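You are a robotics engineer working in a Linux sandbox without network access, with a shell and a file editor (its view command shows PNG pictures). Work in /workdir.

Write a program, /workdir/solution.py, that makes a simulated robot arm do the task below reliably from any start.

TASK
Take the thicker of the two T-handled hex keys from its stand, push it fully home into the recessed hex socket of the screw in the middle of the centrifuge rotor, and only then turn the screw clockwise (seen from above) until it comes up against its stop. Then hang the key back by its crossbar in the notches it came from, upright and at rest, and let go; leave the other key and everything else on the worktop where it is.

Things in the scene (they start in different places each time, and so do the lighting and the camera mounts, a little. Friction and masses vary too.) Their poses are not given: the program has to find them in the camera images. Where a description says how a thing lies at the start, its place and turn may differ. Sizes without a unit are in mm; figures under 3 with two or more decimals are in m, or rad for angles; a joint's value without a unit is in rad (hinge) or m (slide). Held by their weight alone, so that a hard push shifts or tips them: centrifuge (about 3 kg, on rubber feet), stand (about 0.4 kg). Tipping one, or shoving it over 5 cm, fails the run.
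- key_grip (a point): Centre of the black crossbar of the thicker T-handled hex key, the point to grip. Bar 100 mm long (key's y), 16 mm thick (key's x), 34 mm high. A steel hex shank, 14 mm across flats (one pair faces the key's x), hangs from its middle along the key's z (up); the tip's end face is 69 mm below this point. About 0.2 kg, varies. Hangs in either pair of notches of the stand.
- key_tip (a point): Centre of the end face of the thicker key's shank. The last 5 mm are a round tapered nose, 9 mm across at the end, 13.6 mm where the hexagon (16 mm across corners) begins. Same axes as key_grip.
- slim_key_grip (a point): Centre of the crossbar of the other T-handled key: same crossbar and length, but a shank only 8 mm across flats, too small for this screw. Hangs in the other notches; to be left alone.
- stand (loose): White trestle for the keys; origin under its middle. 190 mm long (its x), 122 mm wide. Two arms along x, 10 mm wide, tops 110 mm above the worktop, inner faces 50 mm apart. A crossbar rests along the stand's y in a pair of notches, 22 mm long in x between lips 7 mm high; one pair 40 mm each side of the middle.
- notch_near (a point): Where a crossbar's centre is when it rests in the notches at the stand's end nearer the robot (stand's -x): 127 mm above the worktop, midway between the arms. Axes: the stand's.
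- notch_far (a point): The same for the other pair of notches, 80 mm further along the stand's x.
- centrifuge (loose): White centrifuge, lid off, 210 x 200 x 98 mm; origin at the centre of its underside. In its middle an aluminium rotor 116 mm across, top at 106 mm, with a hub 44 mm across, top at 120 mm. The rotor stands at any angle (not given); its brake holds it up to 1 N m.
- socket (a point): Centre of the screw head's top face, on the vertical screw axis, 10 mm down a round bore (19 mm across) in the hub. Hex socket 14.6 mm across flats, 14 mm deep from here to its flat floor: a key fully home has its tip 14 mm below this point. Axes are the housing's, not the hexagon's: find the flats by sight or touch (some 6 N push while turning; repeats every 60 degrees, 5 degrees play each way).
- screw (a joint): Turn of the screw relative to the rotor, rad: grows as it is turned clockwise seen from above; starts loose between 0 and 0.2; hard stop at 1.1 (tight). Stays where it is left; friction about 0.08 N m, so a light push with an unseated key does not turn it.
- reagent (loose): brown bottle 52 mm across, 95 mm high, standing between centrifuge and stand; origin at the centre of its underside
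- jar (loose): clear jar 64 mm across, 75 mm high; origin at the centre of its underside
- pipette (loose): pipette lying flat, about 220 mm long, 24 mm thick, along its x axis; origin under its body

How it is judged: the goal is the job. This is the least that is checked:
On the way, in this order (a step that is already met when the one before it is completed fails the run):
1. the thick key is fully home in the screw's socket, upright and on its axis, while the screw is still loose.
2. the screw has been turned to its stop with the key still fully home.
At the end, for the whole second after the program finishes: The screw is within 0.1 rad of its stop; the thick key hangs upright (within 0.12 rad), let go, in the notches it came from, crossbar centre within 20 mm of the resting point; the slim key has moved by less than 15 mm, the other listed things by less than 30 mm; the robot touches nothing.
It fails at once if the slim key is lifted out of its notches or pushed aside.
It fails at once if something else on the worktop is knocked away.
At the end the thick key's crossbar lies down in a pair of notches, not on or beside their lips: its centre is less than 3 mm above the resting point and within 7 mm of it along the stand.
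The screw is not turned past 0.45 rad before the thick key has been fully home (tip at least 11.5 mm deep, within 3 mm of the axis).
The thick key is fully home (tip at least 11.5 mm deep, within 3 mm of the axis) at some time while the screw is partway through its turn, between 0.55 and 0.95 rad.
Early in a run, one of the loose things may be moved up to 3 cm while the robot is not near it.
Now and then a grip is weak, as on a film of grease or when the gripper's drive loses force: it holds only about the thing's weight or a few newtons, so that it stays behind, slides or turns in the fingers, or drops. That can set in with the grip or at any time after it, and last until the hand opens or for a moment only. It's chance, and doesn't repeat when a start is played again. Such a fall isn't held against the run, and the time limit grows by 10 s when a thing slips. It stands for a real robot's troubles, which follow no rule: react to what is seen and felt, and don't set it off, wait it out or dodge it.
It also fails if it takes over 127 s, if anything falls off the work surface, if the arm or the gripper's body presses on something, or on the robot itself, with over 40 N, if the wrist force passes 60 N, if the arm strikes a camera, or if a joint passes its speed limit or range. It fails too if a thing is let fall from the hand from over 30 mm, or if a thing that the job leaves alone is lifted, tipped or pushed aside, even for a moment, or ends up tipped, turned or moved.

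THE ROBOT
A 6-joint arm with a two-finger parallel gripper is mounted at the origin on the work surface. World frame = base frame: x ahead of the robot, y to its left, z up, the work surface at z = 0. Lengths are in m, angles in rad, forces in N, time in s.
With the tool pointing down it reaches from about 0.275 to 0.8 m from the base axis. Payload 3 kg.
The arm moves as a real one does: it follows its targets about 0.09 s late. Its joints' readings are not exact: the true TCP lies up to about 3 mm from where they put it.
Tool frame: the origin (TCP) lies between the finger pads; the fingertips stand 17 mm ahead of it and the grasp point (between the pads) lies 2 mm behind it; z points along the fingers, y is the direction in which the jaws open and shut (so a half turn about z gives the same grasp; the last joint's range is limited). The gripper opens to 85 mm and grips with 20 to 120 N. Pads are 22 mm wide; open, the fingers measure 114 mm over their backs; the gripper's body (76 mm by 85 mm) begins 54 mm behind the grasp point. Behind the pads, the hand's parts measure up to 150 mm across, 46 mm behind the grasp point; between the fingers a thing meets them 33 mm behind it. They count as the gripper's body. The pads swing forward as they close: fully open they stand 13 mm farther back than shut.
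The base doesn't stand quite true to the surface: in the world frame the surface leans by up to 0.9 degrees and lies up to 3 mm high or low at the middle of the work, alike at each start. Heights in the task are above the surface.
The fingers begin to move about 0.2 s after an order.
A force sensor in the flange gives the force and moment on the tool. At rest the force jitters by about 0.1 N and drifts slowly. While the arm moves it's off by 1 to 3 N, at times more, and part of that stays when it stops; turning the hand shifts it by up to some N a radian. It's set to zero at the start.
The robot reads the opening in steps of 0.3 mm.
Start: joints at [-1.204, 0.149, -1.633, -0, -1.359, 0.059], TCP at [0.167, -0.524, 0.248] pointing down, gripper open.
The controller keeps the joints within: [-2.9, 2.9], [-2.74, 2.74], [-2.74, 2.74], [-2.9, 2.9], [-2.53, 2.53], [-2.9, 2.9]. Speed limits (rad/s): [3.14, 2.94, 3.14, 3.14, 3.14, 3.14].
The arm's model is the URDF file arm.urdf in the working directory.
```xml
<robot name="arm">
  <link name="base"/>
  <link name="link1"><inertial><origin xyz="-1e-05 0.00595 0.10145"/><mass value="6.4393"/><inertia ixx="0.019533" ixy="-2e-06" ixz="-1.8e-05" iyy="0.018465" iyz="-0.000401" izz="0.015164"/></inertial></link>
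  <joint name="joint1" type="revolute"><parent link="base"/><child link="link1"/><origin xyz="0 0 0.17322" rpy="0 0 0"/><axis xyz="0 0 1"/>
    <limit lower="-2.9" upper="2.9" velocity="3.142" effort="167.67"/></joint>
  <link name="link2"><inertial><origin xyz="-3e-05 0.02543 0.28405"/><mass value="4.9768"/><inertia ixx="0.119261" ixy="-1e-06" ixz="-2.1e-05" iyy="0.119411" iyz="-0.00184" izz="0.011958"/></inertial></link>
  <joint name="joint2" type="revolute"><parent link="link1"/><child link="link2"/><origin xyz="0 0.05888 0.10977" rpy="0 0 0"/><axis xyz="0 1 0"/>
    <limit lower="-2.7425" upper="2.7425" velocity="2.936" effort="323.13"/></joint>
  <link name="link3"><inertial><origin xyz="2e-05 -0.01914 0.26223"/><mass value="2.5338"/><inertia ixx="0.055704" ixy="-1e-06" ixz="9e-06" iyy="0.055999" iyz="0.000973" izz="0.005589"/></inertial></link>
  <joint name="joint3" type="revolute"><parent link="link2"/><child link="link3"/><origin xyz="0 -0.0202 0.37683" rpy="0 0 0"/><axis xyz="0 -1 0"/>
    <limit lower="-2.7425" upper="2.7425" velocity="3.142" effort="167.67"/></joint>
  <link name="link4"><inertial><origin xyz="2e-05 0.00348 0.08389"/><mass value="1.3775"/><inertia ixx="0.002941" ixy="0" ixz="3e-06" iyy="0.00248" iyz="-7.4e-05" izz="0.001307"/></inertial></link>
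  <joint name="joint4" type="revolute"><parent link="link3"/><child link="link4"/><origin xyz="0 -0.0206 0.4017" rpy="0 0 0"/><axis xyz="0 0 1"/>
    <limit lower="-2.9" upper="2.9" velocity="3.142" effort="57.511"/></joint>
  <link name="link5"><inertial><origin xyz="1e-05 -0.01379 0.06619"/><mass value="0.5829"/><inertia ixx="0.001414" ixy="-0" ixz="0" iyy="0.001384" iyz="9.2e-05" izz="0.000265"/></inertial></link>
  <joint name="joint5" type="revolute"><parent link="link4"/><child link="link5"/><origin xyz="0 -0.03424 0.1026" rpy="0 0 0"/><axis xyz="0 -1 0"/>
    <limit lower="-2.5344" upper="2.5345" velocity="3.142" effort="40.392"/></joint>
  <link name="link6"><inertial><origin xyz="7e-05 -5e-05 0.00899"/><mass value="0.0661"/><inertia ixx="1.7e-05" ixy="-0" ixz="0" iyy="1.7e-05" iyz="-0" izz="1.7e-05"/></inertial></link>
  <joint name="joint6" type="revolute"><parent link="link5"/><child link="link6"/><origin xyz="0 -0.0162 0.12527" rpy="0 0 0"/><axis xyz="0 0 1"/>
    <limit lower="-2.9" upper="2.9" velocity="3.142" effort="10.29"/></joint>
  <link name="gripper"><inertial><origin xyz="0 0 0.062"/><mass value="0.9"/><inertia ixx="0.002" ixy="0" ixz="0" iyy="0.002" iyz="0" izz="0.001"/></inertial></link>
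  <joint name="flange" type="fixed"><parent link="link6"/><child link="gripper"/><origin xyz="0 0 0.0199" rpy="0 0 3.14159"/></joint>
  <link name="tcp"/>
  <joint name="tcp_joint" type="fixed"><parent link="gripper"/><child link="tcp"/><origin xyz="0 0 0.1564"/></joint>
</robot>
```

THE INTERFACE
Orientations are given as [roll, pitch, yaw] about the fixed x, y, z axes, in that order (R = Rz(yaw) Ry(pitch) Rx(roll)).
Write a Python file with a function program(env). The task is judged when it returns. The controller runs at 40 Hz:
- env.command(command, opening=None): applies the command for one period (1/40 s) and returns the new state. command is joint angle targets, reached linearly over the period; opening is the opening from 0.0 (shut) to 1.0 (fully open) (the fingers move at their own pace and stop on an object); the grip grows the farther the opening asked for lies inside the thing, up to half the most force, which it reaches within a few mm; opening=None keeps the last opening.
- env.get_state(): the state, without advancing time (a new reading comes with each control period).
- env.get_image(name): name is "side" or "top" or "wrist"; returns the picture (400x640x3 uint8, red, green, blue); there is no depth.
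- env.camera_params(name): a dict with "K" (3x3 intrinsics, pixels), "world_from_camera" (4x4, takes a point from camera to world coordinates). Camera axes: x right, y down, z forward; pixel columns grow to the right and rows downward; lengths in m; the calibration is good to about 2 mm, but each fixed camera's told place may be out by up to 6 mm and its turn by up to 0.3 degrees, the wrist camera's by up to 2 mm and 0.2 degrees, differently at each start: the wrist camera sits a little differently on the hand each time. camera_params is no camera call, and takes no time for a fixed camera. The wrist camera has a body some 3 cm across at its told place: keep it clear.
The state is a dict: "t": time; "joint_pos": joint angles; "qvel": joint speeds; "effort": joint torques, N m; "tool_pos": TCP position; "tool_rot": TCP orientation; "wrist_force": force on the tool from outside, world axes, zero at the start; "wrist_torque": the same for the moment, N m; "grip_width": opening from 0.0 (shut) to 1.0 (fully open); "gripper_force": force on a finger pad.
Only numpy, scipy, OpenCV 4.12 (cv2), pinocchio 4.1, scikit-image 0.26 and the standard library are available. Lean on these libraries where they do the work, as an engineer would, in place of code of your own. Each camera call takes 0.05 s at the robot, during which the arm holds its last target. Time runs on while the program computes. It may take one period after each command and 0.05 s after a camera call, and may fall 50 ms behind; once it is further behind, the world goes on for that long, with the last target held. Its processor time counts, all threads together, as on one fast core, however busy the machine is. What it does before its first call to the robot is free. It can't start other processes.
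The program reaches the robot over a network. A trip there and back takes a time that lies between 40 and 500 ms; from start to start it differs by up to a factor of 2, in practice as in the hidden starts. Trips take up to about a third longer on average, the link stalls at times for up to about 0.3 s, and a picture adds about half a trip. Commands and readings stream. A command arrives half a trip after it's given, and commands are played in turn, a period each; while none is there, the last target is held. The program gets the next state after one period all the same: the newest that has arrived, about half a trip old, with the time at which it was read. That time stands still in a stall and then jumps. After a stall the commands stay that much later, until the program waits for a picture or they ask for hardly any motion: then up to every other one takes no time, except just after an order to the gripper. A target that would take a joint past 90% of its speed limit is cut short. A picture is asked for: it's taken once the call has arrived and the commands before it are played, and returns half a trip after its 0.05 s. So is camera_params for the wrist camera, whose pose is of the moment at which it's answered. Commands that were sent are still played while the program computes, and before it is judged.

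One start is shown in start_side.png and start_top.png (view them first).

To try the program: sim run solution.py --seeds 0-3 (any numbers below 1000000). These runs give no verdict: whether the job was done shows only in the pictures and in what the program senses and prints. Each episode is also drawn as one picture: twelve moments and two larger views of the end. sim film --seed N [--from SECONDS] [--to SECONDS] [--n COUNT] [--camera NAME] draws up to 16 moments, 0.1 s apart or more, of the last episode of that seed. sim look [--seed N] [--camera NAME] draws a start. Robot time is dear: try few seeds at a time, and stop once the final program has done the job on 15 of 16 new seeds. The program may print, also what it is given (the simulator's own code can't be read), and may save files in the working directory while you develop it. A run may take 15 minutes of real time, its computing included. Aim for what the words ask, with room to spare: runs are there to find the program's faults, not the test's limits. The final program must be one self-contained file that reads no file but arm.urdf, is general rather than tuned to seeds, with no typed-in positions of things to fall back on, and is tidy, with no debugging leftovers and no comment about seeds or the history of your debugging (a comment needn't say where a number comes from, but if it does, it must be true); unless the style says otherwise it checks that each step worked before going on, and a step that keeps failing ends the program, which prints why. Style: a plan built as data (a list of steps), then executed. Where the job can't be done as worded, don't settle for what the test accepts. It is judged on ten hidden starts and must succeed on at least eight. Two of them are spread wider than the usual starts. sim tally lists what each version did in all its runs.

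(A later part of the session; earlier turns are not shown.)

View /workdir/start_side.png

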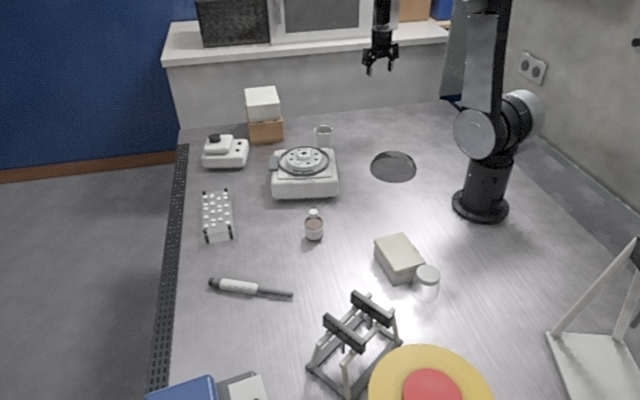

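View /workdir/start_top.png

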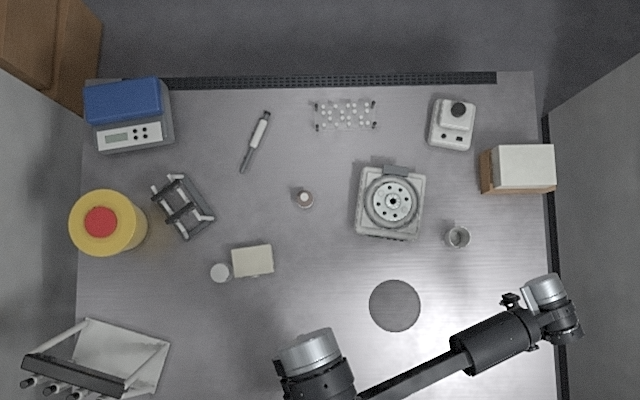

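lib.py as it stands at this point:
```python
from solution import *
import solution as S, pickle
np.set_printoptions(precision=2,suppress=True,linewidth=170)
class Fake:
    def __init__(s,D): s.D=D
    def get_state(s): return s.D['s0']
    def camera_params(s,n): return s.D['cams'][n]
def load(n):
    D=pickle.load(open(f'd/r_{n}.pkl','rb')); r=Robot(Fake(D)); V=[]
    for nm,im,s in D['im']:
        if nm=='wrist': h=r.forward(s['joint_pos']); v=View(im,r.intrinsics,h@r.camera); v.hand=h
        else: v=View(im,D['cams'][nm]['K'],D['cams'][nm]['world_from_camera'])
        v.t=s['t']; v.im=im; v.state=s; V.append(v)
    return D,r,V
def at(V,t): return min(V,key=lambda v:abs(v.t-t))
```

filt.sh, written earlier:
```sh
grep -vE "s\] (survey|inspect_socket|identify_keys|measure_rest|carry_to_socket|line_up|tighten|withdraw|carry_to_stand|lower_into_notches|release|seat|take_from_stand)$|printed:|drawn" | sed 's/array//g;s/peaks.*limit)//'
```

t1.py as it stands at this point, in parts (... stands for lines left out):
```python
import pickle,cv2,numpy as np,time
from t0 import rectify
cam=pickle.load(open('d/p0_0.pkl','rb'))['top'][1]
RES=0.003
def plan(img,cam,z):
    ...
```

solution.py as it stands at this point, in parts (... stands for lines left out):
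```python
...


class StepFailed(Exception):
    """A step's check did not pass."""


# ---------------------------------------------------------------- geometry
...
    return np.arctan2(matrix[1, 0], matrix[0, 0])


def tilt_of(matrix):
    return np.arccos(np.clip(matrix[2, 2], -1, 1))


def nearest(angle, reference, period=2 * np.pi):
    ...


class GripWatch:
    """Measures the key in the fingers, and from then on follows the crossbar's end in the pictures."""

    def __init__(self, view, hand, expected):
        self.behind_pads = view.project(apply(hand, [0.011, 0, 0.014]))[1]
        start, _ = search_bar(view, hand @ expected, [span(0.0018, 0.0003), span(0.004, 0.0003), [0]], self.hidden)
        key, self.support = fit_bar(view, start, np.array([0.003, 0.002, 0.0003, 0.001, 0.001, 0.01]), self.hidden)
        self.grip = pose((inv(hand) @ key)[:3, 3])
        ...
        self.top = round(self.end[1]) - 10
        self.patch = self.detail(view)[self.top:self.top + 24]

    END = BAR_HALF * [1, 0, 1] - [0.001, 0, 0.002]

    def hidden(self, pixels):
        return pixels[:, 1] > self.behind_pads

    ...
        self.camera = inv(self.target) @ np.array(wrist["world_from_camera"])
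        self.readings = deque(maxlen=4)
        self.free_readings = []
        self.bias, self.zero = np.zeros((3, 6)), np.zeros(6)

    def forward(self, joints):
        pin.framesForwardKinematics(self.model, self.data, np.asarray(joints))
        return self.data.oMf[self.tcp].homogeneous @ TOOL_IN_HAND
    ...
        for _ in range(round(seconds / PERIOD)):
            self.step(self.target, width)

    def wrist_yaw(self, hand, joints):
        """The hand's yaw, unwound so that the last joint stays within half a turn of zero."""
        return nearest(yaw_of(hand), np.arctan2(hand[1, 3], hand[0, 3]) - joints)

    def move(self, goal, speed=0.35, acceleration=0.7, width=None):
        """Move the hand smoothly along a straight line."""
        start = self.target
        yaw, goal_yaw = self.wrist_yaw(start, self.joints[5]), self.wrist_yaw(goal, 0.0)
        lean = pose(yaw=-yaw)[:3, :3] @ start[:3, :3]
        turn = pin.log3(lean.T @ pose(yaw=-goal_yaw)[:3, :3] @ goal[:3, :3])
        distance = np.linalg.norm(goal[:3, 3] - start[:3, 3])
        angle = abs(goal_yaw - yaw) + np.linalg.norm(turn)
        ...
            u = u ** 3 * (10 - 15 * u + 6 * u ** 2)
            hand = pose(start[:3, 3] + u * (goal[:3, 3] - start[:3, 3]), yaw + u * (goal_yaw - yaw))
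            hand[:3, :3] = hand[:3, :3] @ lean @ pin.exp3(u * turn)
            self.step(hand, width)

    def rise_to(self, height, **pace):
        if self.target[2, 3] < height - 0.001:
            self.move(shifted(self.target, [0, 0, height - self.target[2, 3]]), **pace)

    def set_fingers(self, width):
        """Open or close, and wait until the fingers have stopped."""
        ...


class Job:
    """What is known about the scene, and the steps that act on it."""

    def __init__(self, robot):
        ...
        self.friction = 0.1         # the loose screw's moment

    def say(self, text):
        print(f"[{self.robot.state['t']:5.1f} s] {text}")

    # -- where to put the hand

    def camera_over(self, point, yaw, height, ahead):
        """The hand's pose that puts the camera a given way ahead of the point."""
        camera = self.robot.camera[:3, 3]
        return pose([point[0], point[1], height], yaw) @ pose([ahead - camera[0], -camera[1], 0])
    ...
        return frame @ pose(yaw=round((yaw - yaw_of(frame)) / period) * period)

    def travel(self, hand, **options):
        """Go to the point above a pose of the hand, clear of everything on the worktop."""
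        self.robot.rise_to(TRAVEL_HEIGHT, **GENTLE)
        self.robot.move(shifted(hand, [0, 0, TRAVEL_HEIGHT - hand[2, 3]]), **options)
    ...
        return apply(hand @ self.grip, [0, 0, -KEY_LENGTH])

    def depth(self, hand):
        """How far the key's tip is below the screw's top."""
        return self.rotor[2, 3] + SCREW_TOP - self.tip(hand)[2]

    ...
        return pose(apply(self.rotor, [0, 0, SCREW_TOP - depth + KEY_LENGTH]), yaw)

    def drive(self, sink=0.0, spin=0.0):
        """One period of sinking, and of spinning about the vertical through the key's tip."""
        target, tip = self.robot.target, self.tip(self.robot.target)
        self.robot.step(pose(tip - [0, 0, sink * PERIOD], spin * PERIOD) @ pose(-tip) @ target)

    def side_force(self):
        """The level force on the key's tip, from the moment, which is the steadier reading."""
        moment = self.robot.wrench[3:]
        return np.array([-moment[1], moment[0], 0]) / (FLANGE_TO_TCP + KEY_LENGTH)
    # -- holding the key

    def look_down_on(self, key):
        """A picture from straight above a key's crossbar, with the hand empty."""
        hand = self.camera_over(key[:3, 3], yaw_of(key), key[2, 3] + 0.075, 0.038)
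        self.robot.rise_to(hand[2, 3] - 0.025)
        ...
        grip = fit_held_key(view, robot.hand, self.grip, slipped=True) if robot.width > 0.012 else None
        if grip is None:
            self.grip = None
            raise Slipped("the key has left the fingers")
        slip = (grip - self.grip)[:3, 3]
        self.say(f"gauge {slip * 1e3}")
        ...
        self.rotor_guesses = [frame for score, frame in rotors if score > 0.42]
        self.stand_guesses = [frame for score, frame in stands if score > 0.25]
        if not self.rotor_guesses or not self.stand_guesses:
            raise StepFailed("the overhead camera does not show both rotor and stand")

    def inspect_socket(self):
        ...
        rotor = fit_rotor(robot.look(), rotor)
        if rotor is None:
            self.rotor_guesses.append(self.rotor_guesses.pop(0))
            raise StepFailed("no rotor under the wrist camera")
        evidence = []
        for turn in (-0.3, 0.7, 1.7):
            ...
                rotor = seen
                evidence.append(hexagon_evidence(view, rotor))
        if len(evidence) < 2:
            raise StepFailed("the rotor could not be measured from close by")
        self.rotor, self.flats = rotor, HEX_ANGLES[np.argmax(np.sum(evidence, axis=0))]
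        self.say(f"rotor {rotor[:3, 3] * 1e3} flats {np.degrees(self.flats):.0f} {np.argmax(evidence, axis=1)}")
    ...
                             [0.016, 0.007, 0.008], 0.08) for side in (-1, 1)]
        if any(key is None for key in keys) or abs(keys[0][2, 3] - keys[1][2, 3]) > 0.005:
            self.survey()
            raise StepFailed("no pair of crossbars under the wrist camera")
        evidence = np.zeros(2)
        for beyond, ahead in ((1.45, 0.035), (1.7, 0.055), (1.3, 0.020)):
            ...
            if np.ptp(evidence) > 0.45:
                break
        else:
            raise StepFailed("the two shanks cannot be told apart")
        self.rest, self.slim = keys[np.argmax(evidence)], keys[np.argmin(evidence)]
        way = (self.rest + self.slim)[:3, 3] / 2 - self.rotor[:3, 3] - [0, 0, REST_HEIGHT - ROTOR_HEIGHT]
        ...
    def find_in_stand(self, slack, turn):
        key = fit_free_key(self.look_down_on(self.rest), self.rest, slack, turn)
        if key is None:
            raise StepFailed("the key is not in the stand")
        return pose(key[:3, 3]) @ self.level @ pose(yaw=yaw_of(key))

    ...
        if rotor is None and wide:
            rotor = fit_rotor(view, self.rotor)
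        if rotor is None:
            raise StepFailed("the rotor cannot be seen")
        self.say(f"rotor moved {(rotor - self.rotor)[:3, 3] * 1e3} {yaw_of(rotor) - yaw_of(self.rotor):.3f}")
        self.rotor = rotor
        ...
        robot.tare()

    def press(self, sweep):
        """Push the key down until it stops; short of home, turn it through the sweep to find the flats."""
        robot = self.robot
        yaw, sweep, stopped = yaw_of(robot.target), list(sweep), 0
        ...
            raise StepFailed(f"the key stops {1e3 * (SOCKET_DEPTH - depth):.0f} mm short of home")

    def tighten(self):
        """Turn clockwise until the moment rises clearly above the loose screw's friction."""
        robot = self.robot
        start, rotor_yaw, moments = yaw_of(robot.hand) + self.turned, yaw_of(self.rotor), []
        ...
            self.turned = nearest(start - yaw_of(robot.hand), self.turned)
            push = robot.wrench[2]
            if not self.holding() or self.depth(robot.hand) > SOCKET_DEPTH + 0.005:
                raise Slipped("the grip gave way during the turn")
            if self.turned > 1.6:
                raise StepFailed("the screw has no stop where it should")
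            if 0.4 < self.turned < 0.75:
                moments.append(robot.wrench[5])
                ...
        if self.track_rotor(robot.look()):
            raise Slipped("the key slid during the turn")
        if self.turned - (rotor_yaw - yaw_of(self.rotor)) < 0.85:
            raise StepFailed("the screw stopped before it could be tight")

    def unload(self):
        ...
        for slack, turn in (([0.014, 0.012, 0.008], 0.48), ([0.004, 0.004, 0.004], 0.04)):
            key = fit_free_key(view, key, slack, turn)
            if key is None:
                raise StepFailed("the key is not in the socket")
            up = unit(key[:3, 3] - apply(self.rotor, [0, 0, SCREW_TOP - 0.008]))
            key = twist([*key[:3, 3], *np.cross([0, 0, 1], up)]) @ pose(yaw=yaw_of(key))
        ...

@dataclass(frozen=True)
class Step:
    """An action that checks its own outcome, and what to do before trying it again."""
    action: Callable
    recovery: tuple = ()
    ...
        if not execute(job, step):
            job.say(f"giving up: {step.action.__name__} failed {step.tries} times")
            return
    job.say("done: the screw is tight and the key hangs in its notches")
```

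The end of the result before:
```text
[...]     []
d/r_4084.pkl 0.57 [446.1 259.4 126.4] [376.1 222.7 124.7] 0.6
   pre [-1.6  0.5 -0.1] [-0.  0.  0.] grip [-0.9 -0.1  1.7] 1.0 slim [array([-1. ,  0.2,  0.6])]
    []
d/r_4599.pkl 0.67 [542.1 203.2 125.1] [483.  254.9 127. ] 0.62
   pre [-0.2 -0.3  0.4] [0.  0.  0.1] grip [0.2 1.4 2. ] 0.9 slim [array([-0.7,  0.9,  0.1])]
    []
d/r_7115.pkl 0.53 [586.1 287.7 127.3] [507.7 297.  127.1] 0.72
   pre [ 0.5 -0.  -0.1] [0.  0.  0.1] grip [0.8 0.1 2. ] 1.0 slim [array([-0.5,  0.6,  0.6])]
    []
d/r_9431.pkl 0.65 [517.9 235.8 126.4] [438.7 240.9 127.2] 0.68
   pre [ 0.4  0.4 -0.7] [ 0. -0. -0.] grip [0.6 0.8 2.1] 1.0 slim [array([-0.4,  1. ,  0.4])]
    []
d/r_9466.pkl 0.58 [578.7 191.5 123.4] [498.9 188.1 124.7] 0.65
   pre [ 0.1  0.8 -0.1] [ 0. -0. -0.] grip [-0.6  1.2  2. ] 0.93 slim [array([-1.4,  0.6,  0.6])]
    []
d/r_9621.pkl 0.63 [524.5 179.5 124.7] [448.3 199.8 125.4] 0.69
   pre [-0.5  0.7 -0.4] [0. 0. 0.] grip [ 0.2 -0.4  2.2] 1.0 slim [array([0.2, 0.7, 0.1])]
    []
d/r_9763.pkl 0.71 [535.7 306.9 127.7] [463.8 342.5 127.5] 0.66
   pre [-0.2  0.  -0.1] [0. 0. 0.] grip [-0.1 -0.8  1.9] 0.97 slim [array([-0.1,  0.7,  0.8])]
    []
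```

```bash
cd /workdir; python - <<'E'
s=open('b_vision.py').read()
s=s.replace('''
    END = BAR_HALF * [1, 0, 1] - [0.001, 0, 0.002]
''','').replace('''in the pictures."""

    def __init__(self, view, hand, expected):''','''in the pictures."""

    END = BAR_HALF * [1, 0, 1] - [0.001, 0, 0.002]      # the rim of the crossbar's front end

    def __init__(self, view, hand, expected):''')
open('b_vision.py','w').write(s)

s=open('c_robot.py').read()
s=s.replace('''    def wrist_yaw(self, hand, joints):
        """The hand's yaw, unwound so that the last joint stays within half a turn of zero."""
        return nearest(yaw_of(hand), np.arctan2(hand[1, 3], hand[0, 3]) - joints)

    def move(self, goal, speed=0.35, acceleration=0.7, width=None):
        """Move the hand smoothly along a straight line."""
        start = self.target
        yaw, goal_yaw = self.wrist_yaw(start, self.joints[5]), self.wrist_yaw(goal, 0.0)
''','''    def move(self, goal, speed=0.35, acceleration=0.7, width=None):
        """Move the hand smoothly along a straight line; back off if it comes down on something."""
        start, push = self.target, max(self.wrench[2], 0)
        yaw = nearest(yaw_of(start), bearing_of(start) - self.joints[5])
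        goal_yaw = nearest(yaw_of(goal), bearing_of(goal))      # the last joint stays within half a turn
''').replace('''            self.step(hand, width)

    def rise_to''','''            self.step(hand, width)
            if goal[2, 3] < start[2, 3] - 0.003 and self.wrench[2] > push + 15:
                self.move(shifted(self.hand, [0, 0, 0.005]), acceleration=3.0)
                raise StepFailed("the hand came down on something")

    def rise_to''')
s=s.replace('''        self.bias, self.zero = np.zeros((3, 6)), np.zeros(6)
''','''        self.bias, self.zero = np.zeros((3, 6)), np.zeros(6)
        self.step(self.target)
''')
open('c_robot.py','w').write(s)
s=open('a_head.py').read()
s=s.replace('''def tilt_of(matrix):
    return np.arccos(np.clip(matrix[2, 2], -1, 1))
''','''def bearing_of(matrix):
    """The direction in which the pose lies from the robot's base."""
    return np.arctan2(matrix[1, 3], matrix[0, 3])


def level_distance(a, b):
    return np.linalg.norm((a - b)[:2, 3])
''').replace('''    """A step's check did not pass."""
''','''    """A step's check did not pass."""
''')
open('a_head.py','w').write(s)
E
cat > d_job.py <<'E'

# ---------------------------------------------------------------- the job

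SEARCH_CENTRE, SEARCH_HALF = (0.45, 0.0), 0.62      # the square the overhead picture is searched in
TRAVEL_HEIGHT = 0.250
APPROACH_WIDTH = 0.042
GRASP_POINT = pose([0, 0, 0.002])
FLANGE_TO_TCP = 0.1564
HOME_DEPTH = 0.0105         # a key stops at 5 mm if its corners catch, otherwise on the floor at 14 mm
STOP_MOMENT = 0.08          # rise over the loose screw's friction that marks the stop, N m
GENTLE = dict(acceleration=0.35)


class Job:
    """What is known about the scene, and the steps that act on it."""

    def __init__(self, robot):
        self.robot = robot
        self.rotor_guesses, self.stand_guesses = deque(), deque()
        self.rotor = None           # the rotor's pose
        self.flats = None           # which way on the rotor the socket's flats face
        self.lean = np.eye(4)       # how the worktop leans
        self.rest = None            # where the thick key belongs
        self.slim = None            # where the slim key hangs
        self.sighting = None        # where the thick key has just been seen in the stand
        self.grip = None            # the thick key's pose in the hand, while it is held
        self.watch = None           # follows that pose in the pictures
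        self.calibrated = False     # whether the camera has been lined up with the jaws
        self.turned = 0.0           # how far the key has turned in the socket
        self.friction = 0.1         # the loose screw's moment, N m

    def say(self, text):
        print(f"[{self.robot.state['t']:5.1f} s] {text}")

    # -- where to put the hand

    def camera_over(self, point, yaw, height, ahead):
        """The hand's pose that puts the camera a given way ahead of the point."""
        camera = self.robot.camera[:3, 3]
        return pose([point[0], point[1], height], yaw) @ pose([ahead - camera[0], -camera[1], 0])

    def travel(self, hand):
        """Go to the point above a pose of the hand, clear of everything on the worktop."""
        self.robot.rise_to(TRAVEL_HEIGHT, **GENTLE)
        self.robot.move(shifted(hand, [0, 0, TRAVEL_HEIGHT - hand[2, 3]]))

    def tip(self, hand):
        return apply(hand @ self.grip, [0, 0, -KEY_LENGTH])

    def depth(self, hand):
        """How far the key's tip is below the screw's top."""
        return self.rotor[2, 3] + SCREW_TOP - self.tip(hand)[2]

    def key_on_axis(self, depth, yaw):
        return pose(apply(self.rotor, [0, 0, SCREW_TOP - depth + KEY_LENGTH]), yaw)

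    def fitting_yaw(self, near):
        """The yaw nearest the given one at which the key's flats match the socket's."""
        return nearest(yaw_of(self.rotor) + self.flats + np.pi / 2, near, HEX_PITCH)

    def drive(self, sink=0.0, spin=0.0):
        """One period of sinking, and of spinning about the vertical through the key's tip."""
        target, tip = self.robot.target, self.tip(self.robot.target)
        self.robot.step(pose(tip - [0, 0, sink * PERIOD], spin * PERIOD) @ pose(-tip) @ target)

    def side_force(self):
        """The level force on the key's tip, from the moment, which is the steadier reading."""
        moment = self.robot.wrench[3:]
        return np.array([-moment[1], moment[0], 0]) / (FLANGE_TO_TCP + KEY_LENGTH)

    # -- holding the key

    def look_down_on(self, key):
        """A picture from straight above a key's crossbar, with the hand empty."""
        hand = self.camera_over(key[:3, 3], yaw_of(key), key[2, 3] + 0.075, 0.038)
        self.robot.rise_to(hand[2, 3] - 0.020)
        self.robot.move(hand, width=APPROACH_WIDTH)
        return self.robot.look()

    def grasp(self, key):
        """Close the fingers on the crossbar's centre and measure how it sits between them."""
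        robot = self.robot
        hand = key @ inv(GRASP_POINT)
        robot.move(hand @ pose([0, 0, 0.045]), **GENTLE)
        robot.move(hand, **GENTLE)
        robot.tare()
        robot.set_fingers(0.0)
        view = robot.look(0)
        watch = GripWatch(view, robot.hand, GRASP_POINT)
        if watch.support < 0.4 or not self.firm():
            self.let_go()
            raise StepFailed("the fingers did not close firmly on the crossbar")
        if not self.calibrated:     # the jaws centre the bar, so an offset seen across them is the camera's
            across = pose([0, -watch.grip[1, 3], 0])
            robot.camera, watch.grip, self.calibrated = across @ robot.camera, across @ watch.grip, True
            self.rest, self.slim = self.rest @ across, self.slim @ across
        self.watch, self.grip = watch, watch.grip
        self.say(f"DBG grip {self.grip[:3, 3] * 1e3} w {robot.width * 1e3:.1f} f {robot.state['gripper_force']:.1f}")

    def firm(self):
        return 0.012 < self.robot.width < 0.018 and self.robot.state["gripper_force"] > 20

    def key_slipped(self, view):
        """Whether the key has slipped since it was last seen; if so, its pose in the hand is updated."""
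        slip = self.watch.slip(view, self.robot.hand) if self.robot.width > 0.008 else None
        if slip is None:
            self.grip = None
            raise StepFailed("the key has left the fingers")
        grip = self.watch.grip @ pose(slip)
        change = (grip - self.grip)[:3, 3]
        if abs(change[0]) < 0.0015 and abs(change[2]) < 0.0035:
            return False
        self.grip = grip
        self.say(f"the key has slipped by {(change * 1e3).round(1)} mm in the fingers")
        return True

    def check_grip(self, when):
        if self.key_slipped(self.robot.look()) or not self.firm():
            raise StepFailed(f"the grip gave way {when}")

    def let_go(self):
        self.grip = None
        self.robot.set_fingers(APPROACH_WIDTH)

    # -- steps: finding things

    def survey(self):
        view = self.robot.look_fixed("top")
        rotors = search_rotor(view, SEARCH_CENTRE, SEARCH_HALF)
        stands = search_stand(view, SEARCH_CENTRE, SEARCH_HALF, np.radians(np.arange(0, 180, 6)))
        self.rotor_guesses = deque(frame for score, frame in rotors if score > 0.40)
        self.stand_guesses = deque(frame for score, frame in stands if score > 0.23)
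        if not self.rotor_guesses or not self.stand_guesses:
            raise StepFailed("the overhead camera does not show both rotor and stand")

    def inspect_socket(self):
        """Measure the rotor, and read the hexagon's turn from three sides, each differently lit."""
        robot = self.robot
        rotor = self.rotor_guesses[0]
        bearing = bearing_of(rotor)
        robot.learn_bias()
        robot.rise_to(0.21)
        robot.move(self.camera_over(rotor[:3, 3], bearing - 0.5, 0.21, 0.030), width=APPROACH_WIDTH)
        rotor = fit_rotor(robot.look(), rotor)
        if rotor is None:
            self.rotor_guesses.rotate(-1)
            raise StepFailed("no rotor under the wrist camera")
        evidence = []
        for turn in (-0.3, 0.7, 1.7):
            robot.move(self.camera_over(rotor[:3, 3], bearing + turn, rotor[2, 3] + 0.055, 0.016))
            view = robot.look()
            robot.learn_bias()
            seen = fit_rotor(view, rotor)
            if seen is not None:
                rotor = seen
                evidence.append(hexagon_evidence(view, rotor))
        if len(evidence) < 2:
            raise StepFailed("the rotor could not be measured from close by")
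        self.rotor, self.flats = rotor, HEX_ANGLES[np.argmax(np.sum(evidence, axis=0))]
        self.say(f"DBG rotor {rotor[:3, 3] * 1e3} flats {np.degrees(self.flats):.0f} {np.argmax(evidence, axis=1)}")

    def find_crossbars(self):
        """Both crossbars' poses; a miss is tried again from another viewpoint."""
        robot = self.robot
        middle = self.stand_guesses[0]
        for height, ahead in ((0.24, 0.040), (0.21, 0.036)):
            yaw = nearest(yaw_of(middle), bearing_of(middle) + 0.9, np.pi)
            robot.rise_to(0.19)
            robot.move(self.camera_over(middle[:3, 3], yaw, height, ahead))
            view = robot.look()
            robot.learn_bias()
            score, middle = search_stand(view, middle[:2, 3], 0.135, yaw + span(0.3, 0.05))[0]
            if score < 0.25:
                break
            keys = [fit_free_key(view, middle @ pose([0, side * NOTCH_SPACING / 2, -BAR_HALF[2] / 2]),
                                 [0.016, 0.007, 0.008], 0.08) for side in (-1, 1)]
            if all(key is not None for key in keys) and abs((keys[0] - keys[1])[2, 3]) < 0.004:
                return keys
        self.stand_guesses.rotate(-1)
        raise StepFailed("no pair of crossbars under the wrist camera")

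    def identify_keys(self):
        """Look under each crossbar from beyond the other one, and compare the shanks."""
        robot = self.robot
        keys = self.find_crossbars()
        evidence = np.zeros(2)
        for beyond, ahead in ((1.45, 0.035), (1.7, 0.055), (1.3, 0.020)):
            for far, near in ((0, 1), (1, 0)):
                point = keys[far][:3, 3] + beyond * (keys[near] - keys[far])[:3, 3]
                robot.move(self.camera_over(point, yaw_of(keys[0]), point[2] + 0.068, ahead))
                view = robot.look()
                seen = fit_free_key(view, keys[near], [0.003, 0.003, 0], 0)
                drift = np.zeros(3) if seen is None or level_distance(seen, keys[near]) > 0.003 \
                    else (seen - keys[near])[:3, 3]
                evidence[far] += shank_evidence(view, shifted(keys[far], drift))
            self.say(f"DBG shanks {evidence} {[key[:3, 3] * 1e3 for key in keys]}")
            if np.ptp(evidence) > 0.45:
                break
        else:
            raise StepFailed("the two shanks cannot be told apart")
        self.rest, self.slim = keys[np.argmax(evidence)], keys[np.argmin(evidence)]
        way = (self.rest + self.slim)[:3, 3] / 2 - self.rotor[:3, 3] - [0, 0, REST_HEIGHT - ROTOR_HEIGHT]
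        self.lean = twist([0, 0, 0, *np.cross(way, [0, 0, 1]) * way[2] / np.sum(way[:2] ** 2)])

    # -- steps: taking the key

    def find_in_stand(self, slack=(0.020, 0.016, 0.008), turn=0.2):
        key = fit_free_key(self.look_down_on(self.rest), self.rest, slack, turn)
        if key is None:
            raise StepFailed("the key is not in the stand")
        return pose(key[:3, 3]) @ self.lean @ pose(yaw=yaw_of(key))

    def measure_rest(self):
        self.rest = self.sighting = self.find_in_stand((0.008, 0.008, 0.004), 0.04)

    def take_from_stand(self):
        key, self.sighting = self.find_in_stand() if self.sighting is None else self.sighting, None
        self.grasp(key)
        self.robot.move(shifted(self.robot.target, [0, 0, 0.020]), **GENTLE)
        self.check_grip("as the key was lifted")

    # -- steps: at the centrifuge

    def track_rotor(self, view):
        rotor = fit_rotor(view, self.rotor, tracking=True)
        rotor = fit_rotor(view, self.rotor) if rotor is None else rotor
        if rotor is None:
            raise StepFailed("the rotor cannot be seen")
        self.say(f"DBG rotor moved {(rotor - self.rotor)[:3, 3] * 1e3} {yaw_of(rotor) - yaw_of(self.rotor):.3f}")
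        self.rotor = rotor

    def carry_to_socket(self):
        """Bring the tip over the bore, correcting twice by what the camera sees of rotor and key."""
        robot = self.robot
        yaw = self.fitting_yaw(bearing_of(self.rotor) + 1.3)
        self.travel(self.key_on_axis(0, yaw) @ inv(self.grip))
        for height in (0.018, 0.013):
            view = robot.look()
            self.key_slipped(view)
            self.track_rotor(view)
            robot.move(self.key_on_axis(-height, self.fitting_yaw(yaw)) @ inv(self.grip), **GENTLE)
        robot.tare()

    def press(self, sweep):
        """Push the key down until it stops; short of home, turn it through the sweep to find the flats."""
        robot = self.robot
        yaw, sweep, stopped = yaw_of(robot.target), deque(sweep), 0
        while True:
            push, depth = robot.wrench[2], self.depth(robot.hand)
            stopped = stopped + 1 if push > 4.5 else 0
            if depth > SOCKET_DEPTH + 0.005:
                return depth
            off_centre = depth < 0.001 or np.linalg.norm(self.side_force()) > 6.5
            if stopped > 14 and (depth > HOME_DEPTH or off_centre or not sweep):
                return depth
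            spin = 0.0
            if stopped > 14:
                to_go = nearest(yaw + sweep[0] - yaw_of(robot.target), 0.0)
                spin = 0.18 * np.sign(to_go)
                if abs(to_go) < 0.005:
                    sweep.popleft()
            near_floor = SOCKET_DEPTH - 0.002 < self.depth(robot.target) < SOCKET_DEPTH + 0.005
            self.drive(np.clip(0.0007 * (7 - push), 0, 0.002 if near_floor else 0.0045), spin)

    def seat(self):
        """Push the key home. The joints stick under load, so it is lifted before each sideways correction."""
        robot = self.robot
        sweeps = deque([(-0.12, 0.12, 0), (-0.25, 0.25, 0), (-0.55, 0.55), (-1.1,)])
        while True:
            depth, force = self.press(sweeps.popleft()), self.side_force()
            size = np.linalg.norm(force)
            self.say(f"DBG pressed to {depth * 1e3:.1f} side {force} push {robot.wrench[2]:.1f} yaw {yaw_of(robot.target) - self.fitting_yaw(yaw_of(robot.target)):.2f}")
            if not sweeps or depth < -0.008 or (depth > HOME_DEPTH and size < 10):
                break
            robot.move(shifted(robot.target, [0, 0, max(0.007, self.depth(robot.target))]), speed=0.03)
            robot.move(shifted(robot.target, force * min(0.0003, 0.002 / max(size, 1e-6))), **GENTLE)
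        self.check_grip("as the key was pushed")
        if not HOME_DEPTH < depth < SOCKET_DEPTH + 0.005:
            raise StepFailed(f"the key was not felt to stop at the socket's floor (depth {1e3 * depth:.0f} mm)")

    def tighten(self):
        """Turn clockwise until the moment rises clearly above the loose screw's friction."""
        robot = self.robot
        start, rotor_yaw, moments = yaw_of(robot.hand) + self.turned, yaw_of(self.rotor), []
        lowest = robot.target[2, 3] - 0.002
        while robot.wrench[5] < self.friction + STOP_MOMENT or self.turned < 0.75:
            self.turned = nearest(start - yaw_of(robot.hand), self.turned)
            if not self.firm():
                raise StepFailed("the grip gave way during the turn")
            if self.turned > 1.6:
                raise StepFailed("the screw has no stop where it should")
            if 0.4 < self.turned < 0.75:
                moments.append(robot.wrench[5])
                self.friction = max(np.percentile(moments, 70), 0.08)
            unloaded = robot.wrench[2] < 2 and robot.target[2, 3] > lowest
            self.drive(0.0005 if unloaded else 0.0, -0.3 if self.turned < 0.75 else -0.12)
        self.say(f"DBG turned {self.turned:.2f} friction {self.friction:.3f} {robot.wrench}")
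        view = robot.look()
        self.track_rotor(view)
        if self.key_slipped(view) and self.depth(robot.hand) < HOME_DEPTH:
            raise StepFailed("the key rose in the socket during the turn")
        self.turned -= rotor_yaw - yaw_of(self.rotor)
        if self.turned < 0.9:
            raise StepFailed("the screw stopped before it could be tight")

    def withdraw(self):
        """Turn back within the socket's play, then draw the key out, checking it while still in the bore."""
        robot = self.robot
        for _ in range(round(0.2 / 0.15 / PERIOD)):
            if robot.wrench[5] < 0.03:
                break
            self.drive(spin=0.15)
        robot.move(shifted(robot.target, [0, 0, self.depth(robot.target) + 0.001]), speed=0.03)
        self.check_grip("as the key was drawn out")
        robot.move(shifted(robot.target, [0, 0, 0.016]), speed=0.05)

    # -- steps: hanging the key back

    def carry_to_stand(self):
        """Bring the key over its notches; the slim key shows whether the stand has shifted."""
        self.travel(self.rest @ inv(self.grip))
        view = self.robot.look()
        self.key_slipped(view)
        slim = fit_free_key(view, self.slim, [0.004, 0.014, 0], 0.08)
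        aside = 0.0 if slim is None else (inv(self.slim) @ slim)[1, 3]
        self.say(f"DBG slim {aside * 1e3:.1f}")
        if abs(aside) > 0.003:
            self.rest, self.slim = self.rest @ pose([0, aside, 0]), self.slim @ pose([0, aside, 0])

    def lower_key(self, aside=0.0):
        """Lower the key until the stand bears it; returns how far above its resting height that is."""
        robot = self.robot
        hand = self.rest @ pose([0, aside, 0]) @ inv(self.grip)
        robot.move(shifted(hand, [0, 0, 0.012 if self.grip is self.watch.grip else 0.020]), **GENTLE)
        robot.tare()
        while robot.wrench[2] < 2.0 and robot.hand[2, 3] > hand[2, 3] - 0.004:
            self.drive(sink=0.005)
        self.say(f"DBG touch {(robot.hand - hand)[:3, 3] * 1e3} {robot.wrench[2]:.1f}")
        height = (robot.hand - hand)[2, 3]
        robot.move(robot.hand)
        return height

    def hang(self):
        """Set the crossbar down in the notches, off their lips, let go, and see that it hangs there."""
        for aside in (0.0, 0.003, -0.003):
            if self.lower_key(aside) < 0.004 or self.grip is not self.watch.grip:
                break
            self.robot.move(shifted(self.robot.target, [0, 0, 0.006]), **GENTLE)
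        self.let_go()
        key = self.find_in_stand()
        error = (inv(self.rest) @ key)[:3, 3]
        self.say(f"DBG final {error * 1e3}")
        if np.any(np.abs(error) > [0.010, 0.005, 0.0025]):
            self.sighting = key
            raise StepFailed(f"the key lies {(error * 1e3).round()} mm from its resting point")

    # -- recoveries: the stand and the socket are the two places where the key can be gripped afresh

    def leave_in_stand(self):
        if self.grip is not None:
            if level_distance(self.robot.target, self.rest) > 0.03:
                self.carry_to_stand()
            if (self.robot.hand @ self.grip)[2, 3] > self.rest[2, 3] + 0.004:
                self.lower_key()
        self.let_go()

    def take_from_socket(self):
        """Grip the key where it stands, leaning, in the socket, and set it upright."""
        robot = self.robot
        yaw = yaw_of(robot.hand)
        if level_distance(robot.hand, self.rotor) > 0.1:
            yaw = self.fitting_yaw(bearing_of(self.rotor) + 1.3) - self.turned
        key = self.key_on_axis(SOCKET_DEPTH - 0.004, yaw)
        view = self.look_down_on(key)
        self.track_rotor(view)
        for slack, turn in (((0.014, 0.012, 0.008), 0.48), ((0.004, 0.004, 0.004), 0.04)):
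            key = fit_free_key(view, key, slack, turn)
            if key is None:
                raise StepFailed("the key is not in the socket")
            up = unit(key[:3, 3] - apply(self.rotor, [0, 0, SCREW_TOP - 0.008]))
            key = twist([*key[:3, 3], *np.cross([0, 0, 1], up)]) @ pose(yaw=yaw_of(key))
        self.say(f"DBG key in socket up {up} yaw {yaw_of(key) - yaw:.2f} {key[:3, 3] * 1e3}")
        self.grasp(key)
        if self.turned:
            self.turned += nearest(yaw - yaw_of(key), 0.0)
        robot.move(self.key_on_axis(self.depth(robot.hand) - 0.002, yaw_of(key)) @ inv(self.grip), **GENTLE)

    def retrieve(self):
        """If the key has been lost, take it up from the stand or the socket, the nearer first."""
        if self.grip is not None:
            return
        self.let_go()
        places = [(self.rest, self.take_from_stand), (self.rotor, self.take_from_socket)]
        reasons = []
        for _, take in sorted(places, key=lambda place: level_distance(place[0], self.robot.hand)):
            try:
                return take()
            except StepFailed as failure:
                reasons.append(str(failure))
                if self.grip is not None:
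                    raise
        raise StepFailed(" and ".join(reasons))

    def regrip_at_socket(self):
        """Get a fresh grip, ending with the key in or just above the socket."""
        if self.grip is not None and level_distance(self.robot.hand, self.rotor) < 0.03 \
                and self.depth(self.robot.hand) > -0.003:
            self.let_go()
        elif self.grip is not None:
            self.leave_in_stand()
        self.retrieve()
        if level_distance(self.robot.hand, self.rotor) > 0.03:
            self.carry_to_socket()


# ---------------------------------------------------------------- the plan

@dataclass(frozen=True)
class Step:
    """An action that checks its own outcome, and what to do before trying it again."""
    action: Callable
    recovery: tuple = ()
    tries: int = 3


PLAN = [
    Step(Job.survey),
    Step(Job.inspect_socket),
    Step(Job.identify_keys),
    Step(Job.measure_rest, (Job.identify_keys,)),
    Step(Job.take_from_stand, (Job.leave_in_stand,), tries=4),
    Step(Job.carry_to_socket, (Job.retrieve,)),
    Step(Job.seat, (Job.regrip_at_socket,)),
    Step(Job.tighten, (Job.regrip_at_socket, Job.seat)),
    Step(Job.withdraw, (Job.regrip_at_socket,)),
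    Step(Job.carry_to_stand, (Job.retrieve,)),
    Step(Job.hang, (Job.retrieve,)),
]


def execute(job, step):
    """Run a step, recovering and trying again when it fails; returns the last failure, if it never worked."""
    for attempt in range(step.tries):
        try:
            for action in (*(step.recovery if attempt else ()), step.action):
                job.say(action.__name__)
                action(job)
            return None
        except StepFailed as error:
            job.say(f"failed: {error}")
            failure = error
    return failure


def program(env):
    job = Job(Robot(env))
    for step in PLAN:
        failure = execute(job, step)
        if failure is not None:
            job.say(f"giving up: {step.action.__name__} failed {step.tries} times, lastly because {failure}")
            return
    job.say("done: the screw is tight and the key hangs in its notches")
E
cat > mk.sh <<'E'
cat a_head.py b_vision.py c_robot.py d_job.py > full.py; cat full.py z_dev.py > dev.py; grep -v '"DBG ' full.py > solution.py
E
sed -i 's/|seat|/|seat|hang|/' filt.sh; sh mk.sh; python - <<'E'
from lib import *
import glob
for n in sorted(glob.glob('d/r_*')):
    D=pickle.load(open(n,'rb')); f=np.array([l[2]['gripper_force'] for l in D['log']]); o=np.array([l[2]['grip_width']*85 for l in D['log']]); k=np.nonzero(f>50)[0]
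    if len(k): print(n,f[k[0]:k[-1]].min().round(1),o[k[0]:k[-1]].max().round(1))
D=pickle.load(open('d/p0_0.pkl','rb')); c=[]
for nm in ('top','side'):
    im,cam=D[nm]; m=(im[...,0].astype(int)-im[...,1]>70); m[:, 200:]&=(nm=='side'); m[:150]=0; y,x=np.nonzero(m); c.append((cam['K']@inv(cam['world_from_camera'])[:3],np.array([[x.mean()],[y.mean()]])))
P=cv2.triangulatePoints(c[0][0],c[1][0],c[0][1],c[1][1]); print(P[:3,0]/P[3,0])
E
sim run dev.py --seeds 12-15 | sh filt.sh
```

```text
d/r_0136.pkl 59.0 15.3
d/r_2595.pkl 58.8 15.3
d/r_2650.pkl 58.4 15.3
d/r_3020.pkl 0.0 42.1
d/r_3709.pkl 58.4 15.3
d/r_4084.pkl 58.3 15.3
d/r_4599.pkl 58.4 15.3
d/r_7115.pkl 58.7 15.3
d/r_9431.pkl 58.3 15.3
d/r_9466.pkl 58.4 15.3
d/r_9621.pkl 58.5 15.3
d/r_9763.pkl 58.4 15.3
[0.45 0.6  0.2 ]
seed 12: ran (63.91 s, 2.2 s of it while the program computed)
  : {'wrist_N': 35.2, 'joint_speed': 0.54}
    [  9.3 s] DBG rotor [ 454.73 -205.66  101.72] flats 35 [35 36 34]
    [ 17.5 s] DBG shanks [-0.65  0.37] [([490.74, 375.73, 128.47]), ([429.73, 325.27, 127.49])]
    [ 22.6 s] DBG grip [1.57 0.   2.03] w 15.3 f 59.5
    [ 28.6 s] DBG rotor moved [ 0.66 -0.46 -0.16] 0.000
    [ 30.2 s] DBG rotor moved [-0.1   0.1  -0.05] 0.001
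    [ 39.0 s] DBG pressed to 15.6 side [-0.36 -1.77  0.  ] push 12.1 yaw 0.00
    [ 46.3 s] DBG turned 1.28 friction 0.101 [-2.34  7.59 34.69  2.08  0.4   0.18]
    [ 47.0 s] DBG rotor moved [ 0.81 -0.03  0.26] 0.001
    [ 54.4 s] DBG slim 1.6
    [ 59.0 s] DBG touch [-0.16  0.21 -0.15] 3.3
    [ 61.2 s] DBG final [-0.25  0.16  0.74]
    [ 61.2 s] done: the screw is tight and the key hangs in its notches
    d/r_2231.pkl
seed 13: ran (62.05 s, 2.28 s of it while the program computed)
  : {'wrist_N': 21.34, 'joint_speed': 0.53}
    [ 10.3 s] DBG rotor [ 587.88 -137.11  101.92] flats 43 [43 43 43]
    [ 18.1 s] DBG shanks [-0.81  0.4 ] [([527.79, 246.23, 128.35]), ([478.6 , 305.96, 128.39])]
    [ 23.3 s] DBG grip [-0.21  0.    1.57] w 15.3 f 60.6
    [ 29.1 s] DBG rotor moved [-0.61  0.52  0.09] 0.002
    [ 30.7 s] DBG rotor moved [-0.27 -0.24  0.16] 0.000
    [ 38.6 s] DBG pressed to 13.8 side [-1.24  3.17  0.  ] push 10.0 yaw 0.00
    [ 45.0 s] DBG turned 1.16 friction 0.080 [-2.48  1.04 11.66  0.13  0.56  0.16]
    [ 45.7 s] DBG rotor moved [ 0.02  0.51 -0.68] -0.001
    [ 52.5 s] DBG slim 0.0
    [ 57.0 s] DBG touch [-0.09  0.14 -0.19] 3.4
    [ 59.4 s] DBG final [ 0.29  0.18 -0.8 ]
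    [ 59.4 s] done: the screw is tight and the key hangs in its notches
    d/r_6943.pkl
seed 14: ran (64.29 s, 2.33 s of it while the program computed)
  : {'wrist_N': 35.15, 'joint_speed': 0.53}
    [ 10.2 s] DBG rotor [ 560.92 -221.05  100.47] flats 12 [14 10 12]
    [ 17.9 s] DBG shanks [-0.77  0.13] [([511.77, 147.62, 125.75]), ([435.47, 124.12, 124.89])]
    [ 23.3 s] DBG grip [0.21 0.   1.96] w 15.3 f 60.4
    [ 28.7 s] DBG rotor moved [-0.69  0.8  -0.11] 0.001
    [ 30.5 s] DBG rotor moved [-0.    0.01  0.25] 0.001
    [ 40.0 s] DBG pressed to 16.1 side [-2.72 -4.41  0.  ] push 8.5 yaw 0.00
    [ 46.4 s] DBG turned 1.14 friction 0.092 [-7.83  6.73 16.92  1.56  1.7   0.18]
    [ 47.1 s] DBG rotor moved [0.23 1.27 0.01] 0.000
    [ 54.4 s] DBG slim 1.7
    [ 59.1 s] DBG touch [-0.03  0.13 -0.33] 3.3
    [ 61.6 s] DBG final [0.13 0.33 1.17]
    [ 61.6 s] done: the screw is tight and the key hangs in its notches
    d/r_3802.pkl
seed 15: ran (66.47 s, 2.47 s of it while the program computed)
  : {'wrist_N': 28.77, 'joint_speed': 0.51}
    [ 10.9 s] DBG rotor [669.35 -81.92 102.26] flats 37 [37 36 36]
    [ 19.0 s] DBG shanks [-0.72  0.1 ] [([466.01, 312.58, 129.03]), ([392.26, 282.44, 127.75])]
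    [ 24.5 s] DBG grip [0.09 0.   2.06] w 15.3 f 59.8
    [ 30.4 s] DBG rotor moved [ 1.97 -0.07  0.26] -0.001
    [ 32.1 s] DBG rotor moved [ 0.15  0.16 -0.06] 0.001
    [ 40.9 s] DBG pressed to 15.1 side [-1.11  1.25  0.  ] push 8.5 yaw -0.00
    [ 48.6 s] DBG turned 1.32 friction 0.091 [-1.69  1.97 15.    0.66  0.28  0.18]
    [ 49.4 s] DBG rotor moved [-0.07  0.42 -0.07] 0.001
    [ 56.7 s] DBG slim 3.2
    [ 61.2 s] DBG touch [-0.1   0.15  0.02] 2.8
    [ 63.7 s] DBG final [-0.33  0.28  0.89]
    [ 63.7 s] done: the screw is tight and the key hangs in its notches
    d/r_0073.pkl
4 run
```

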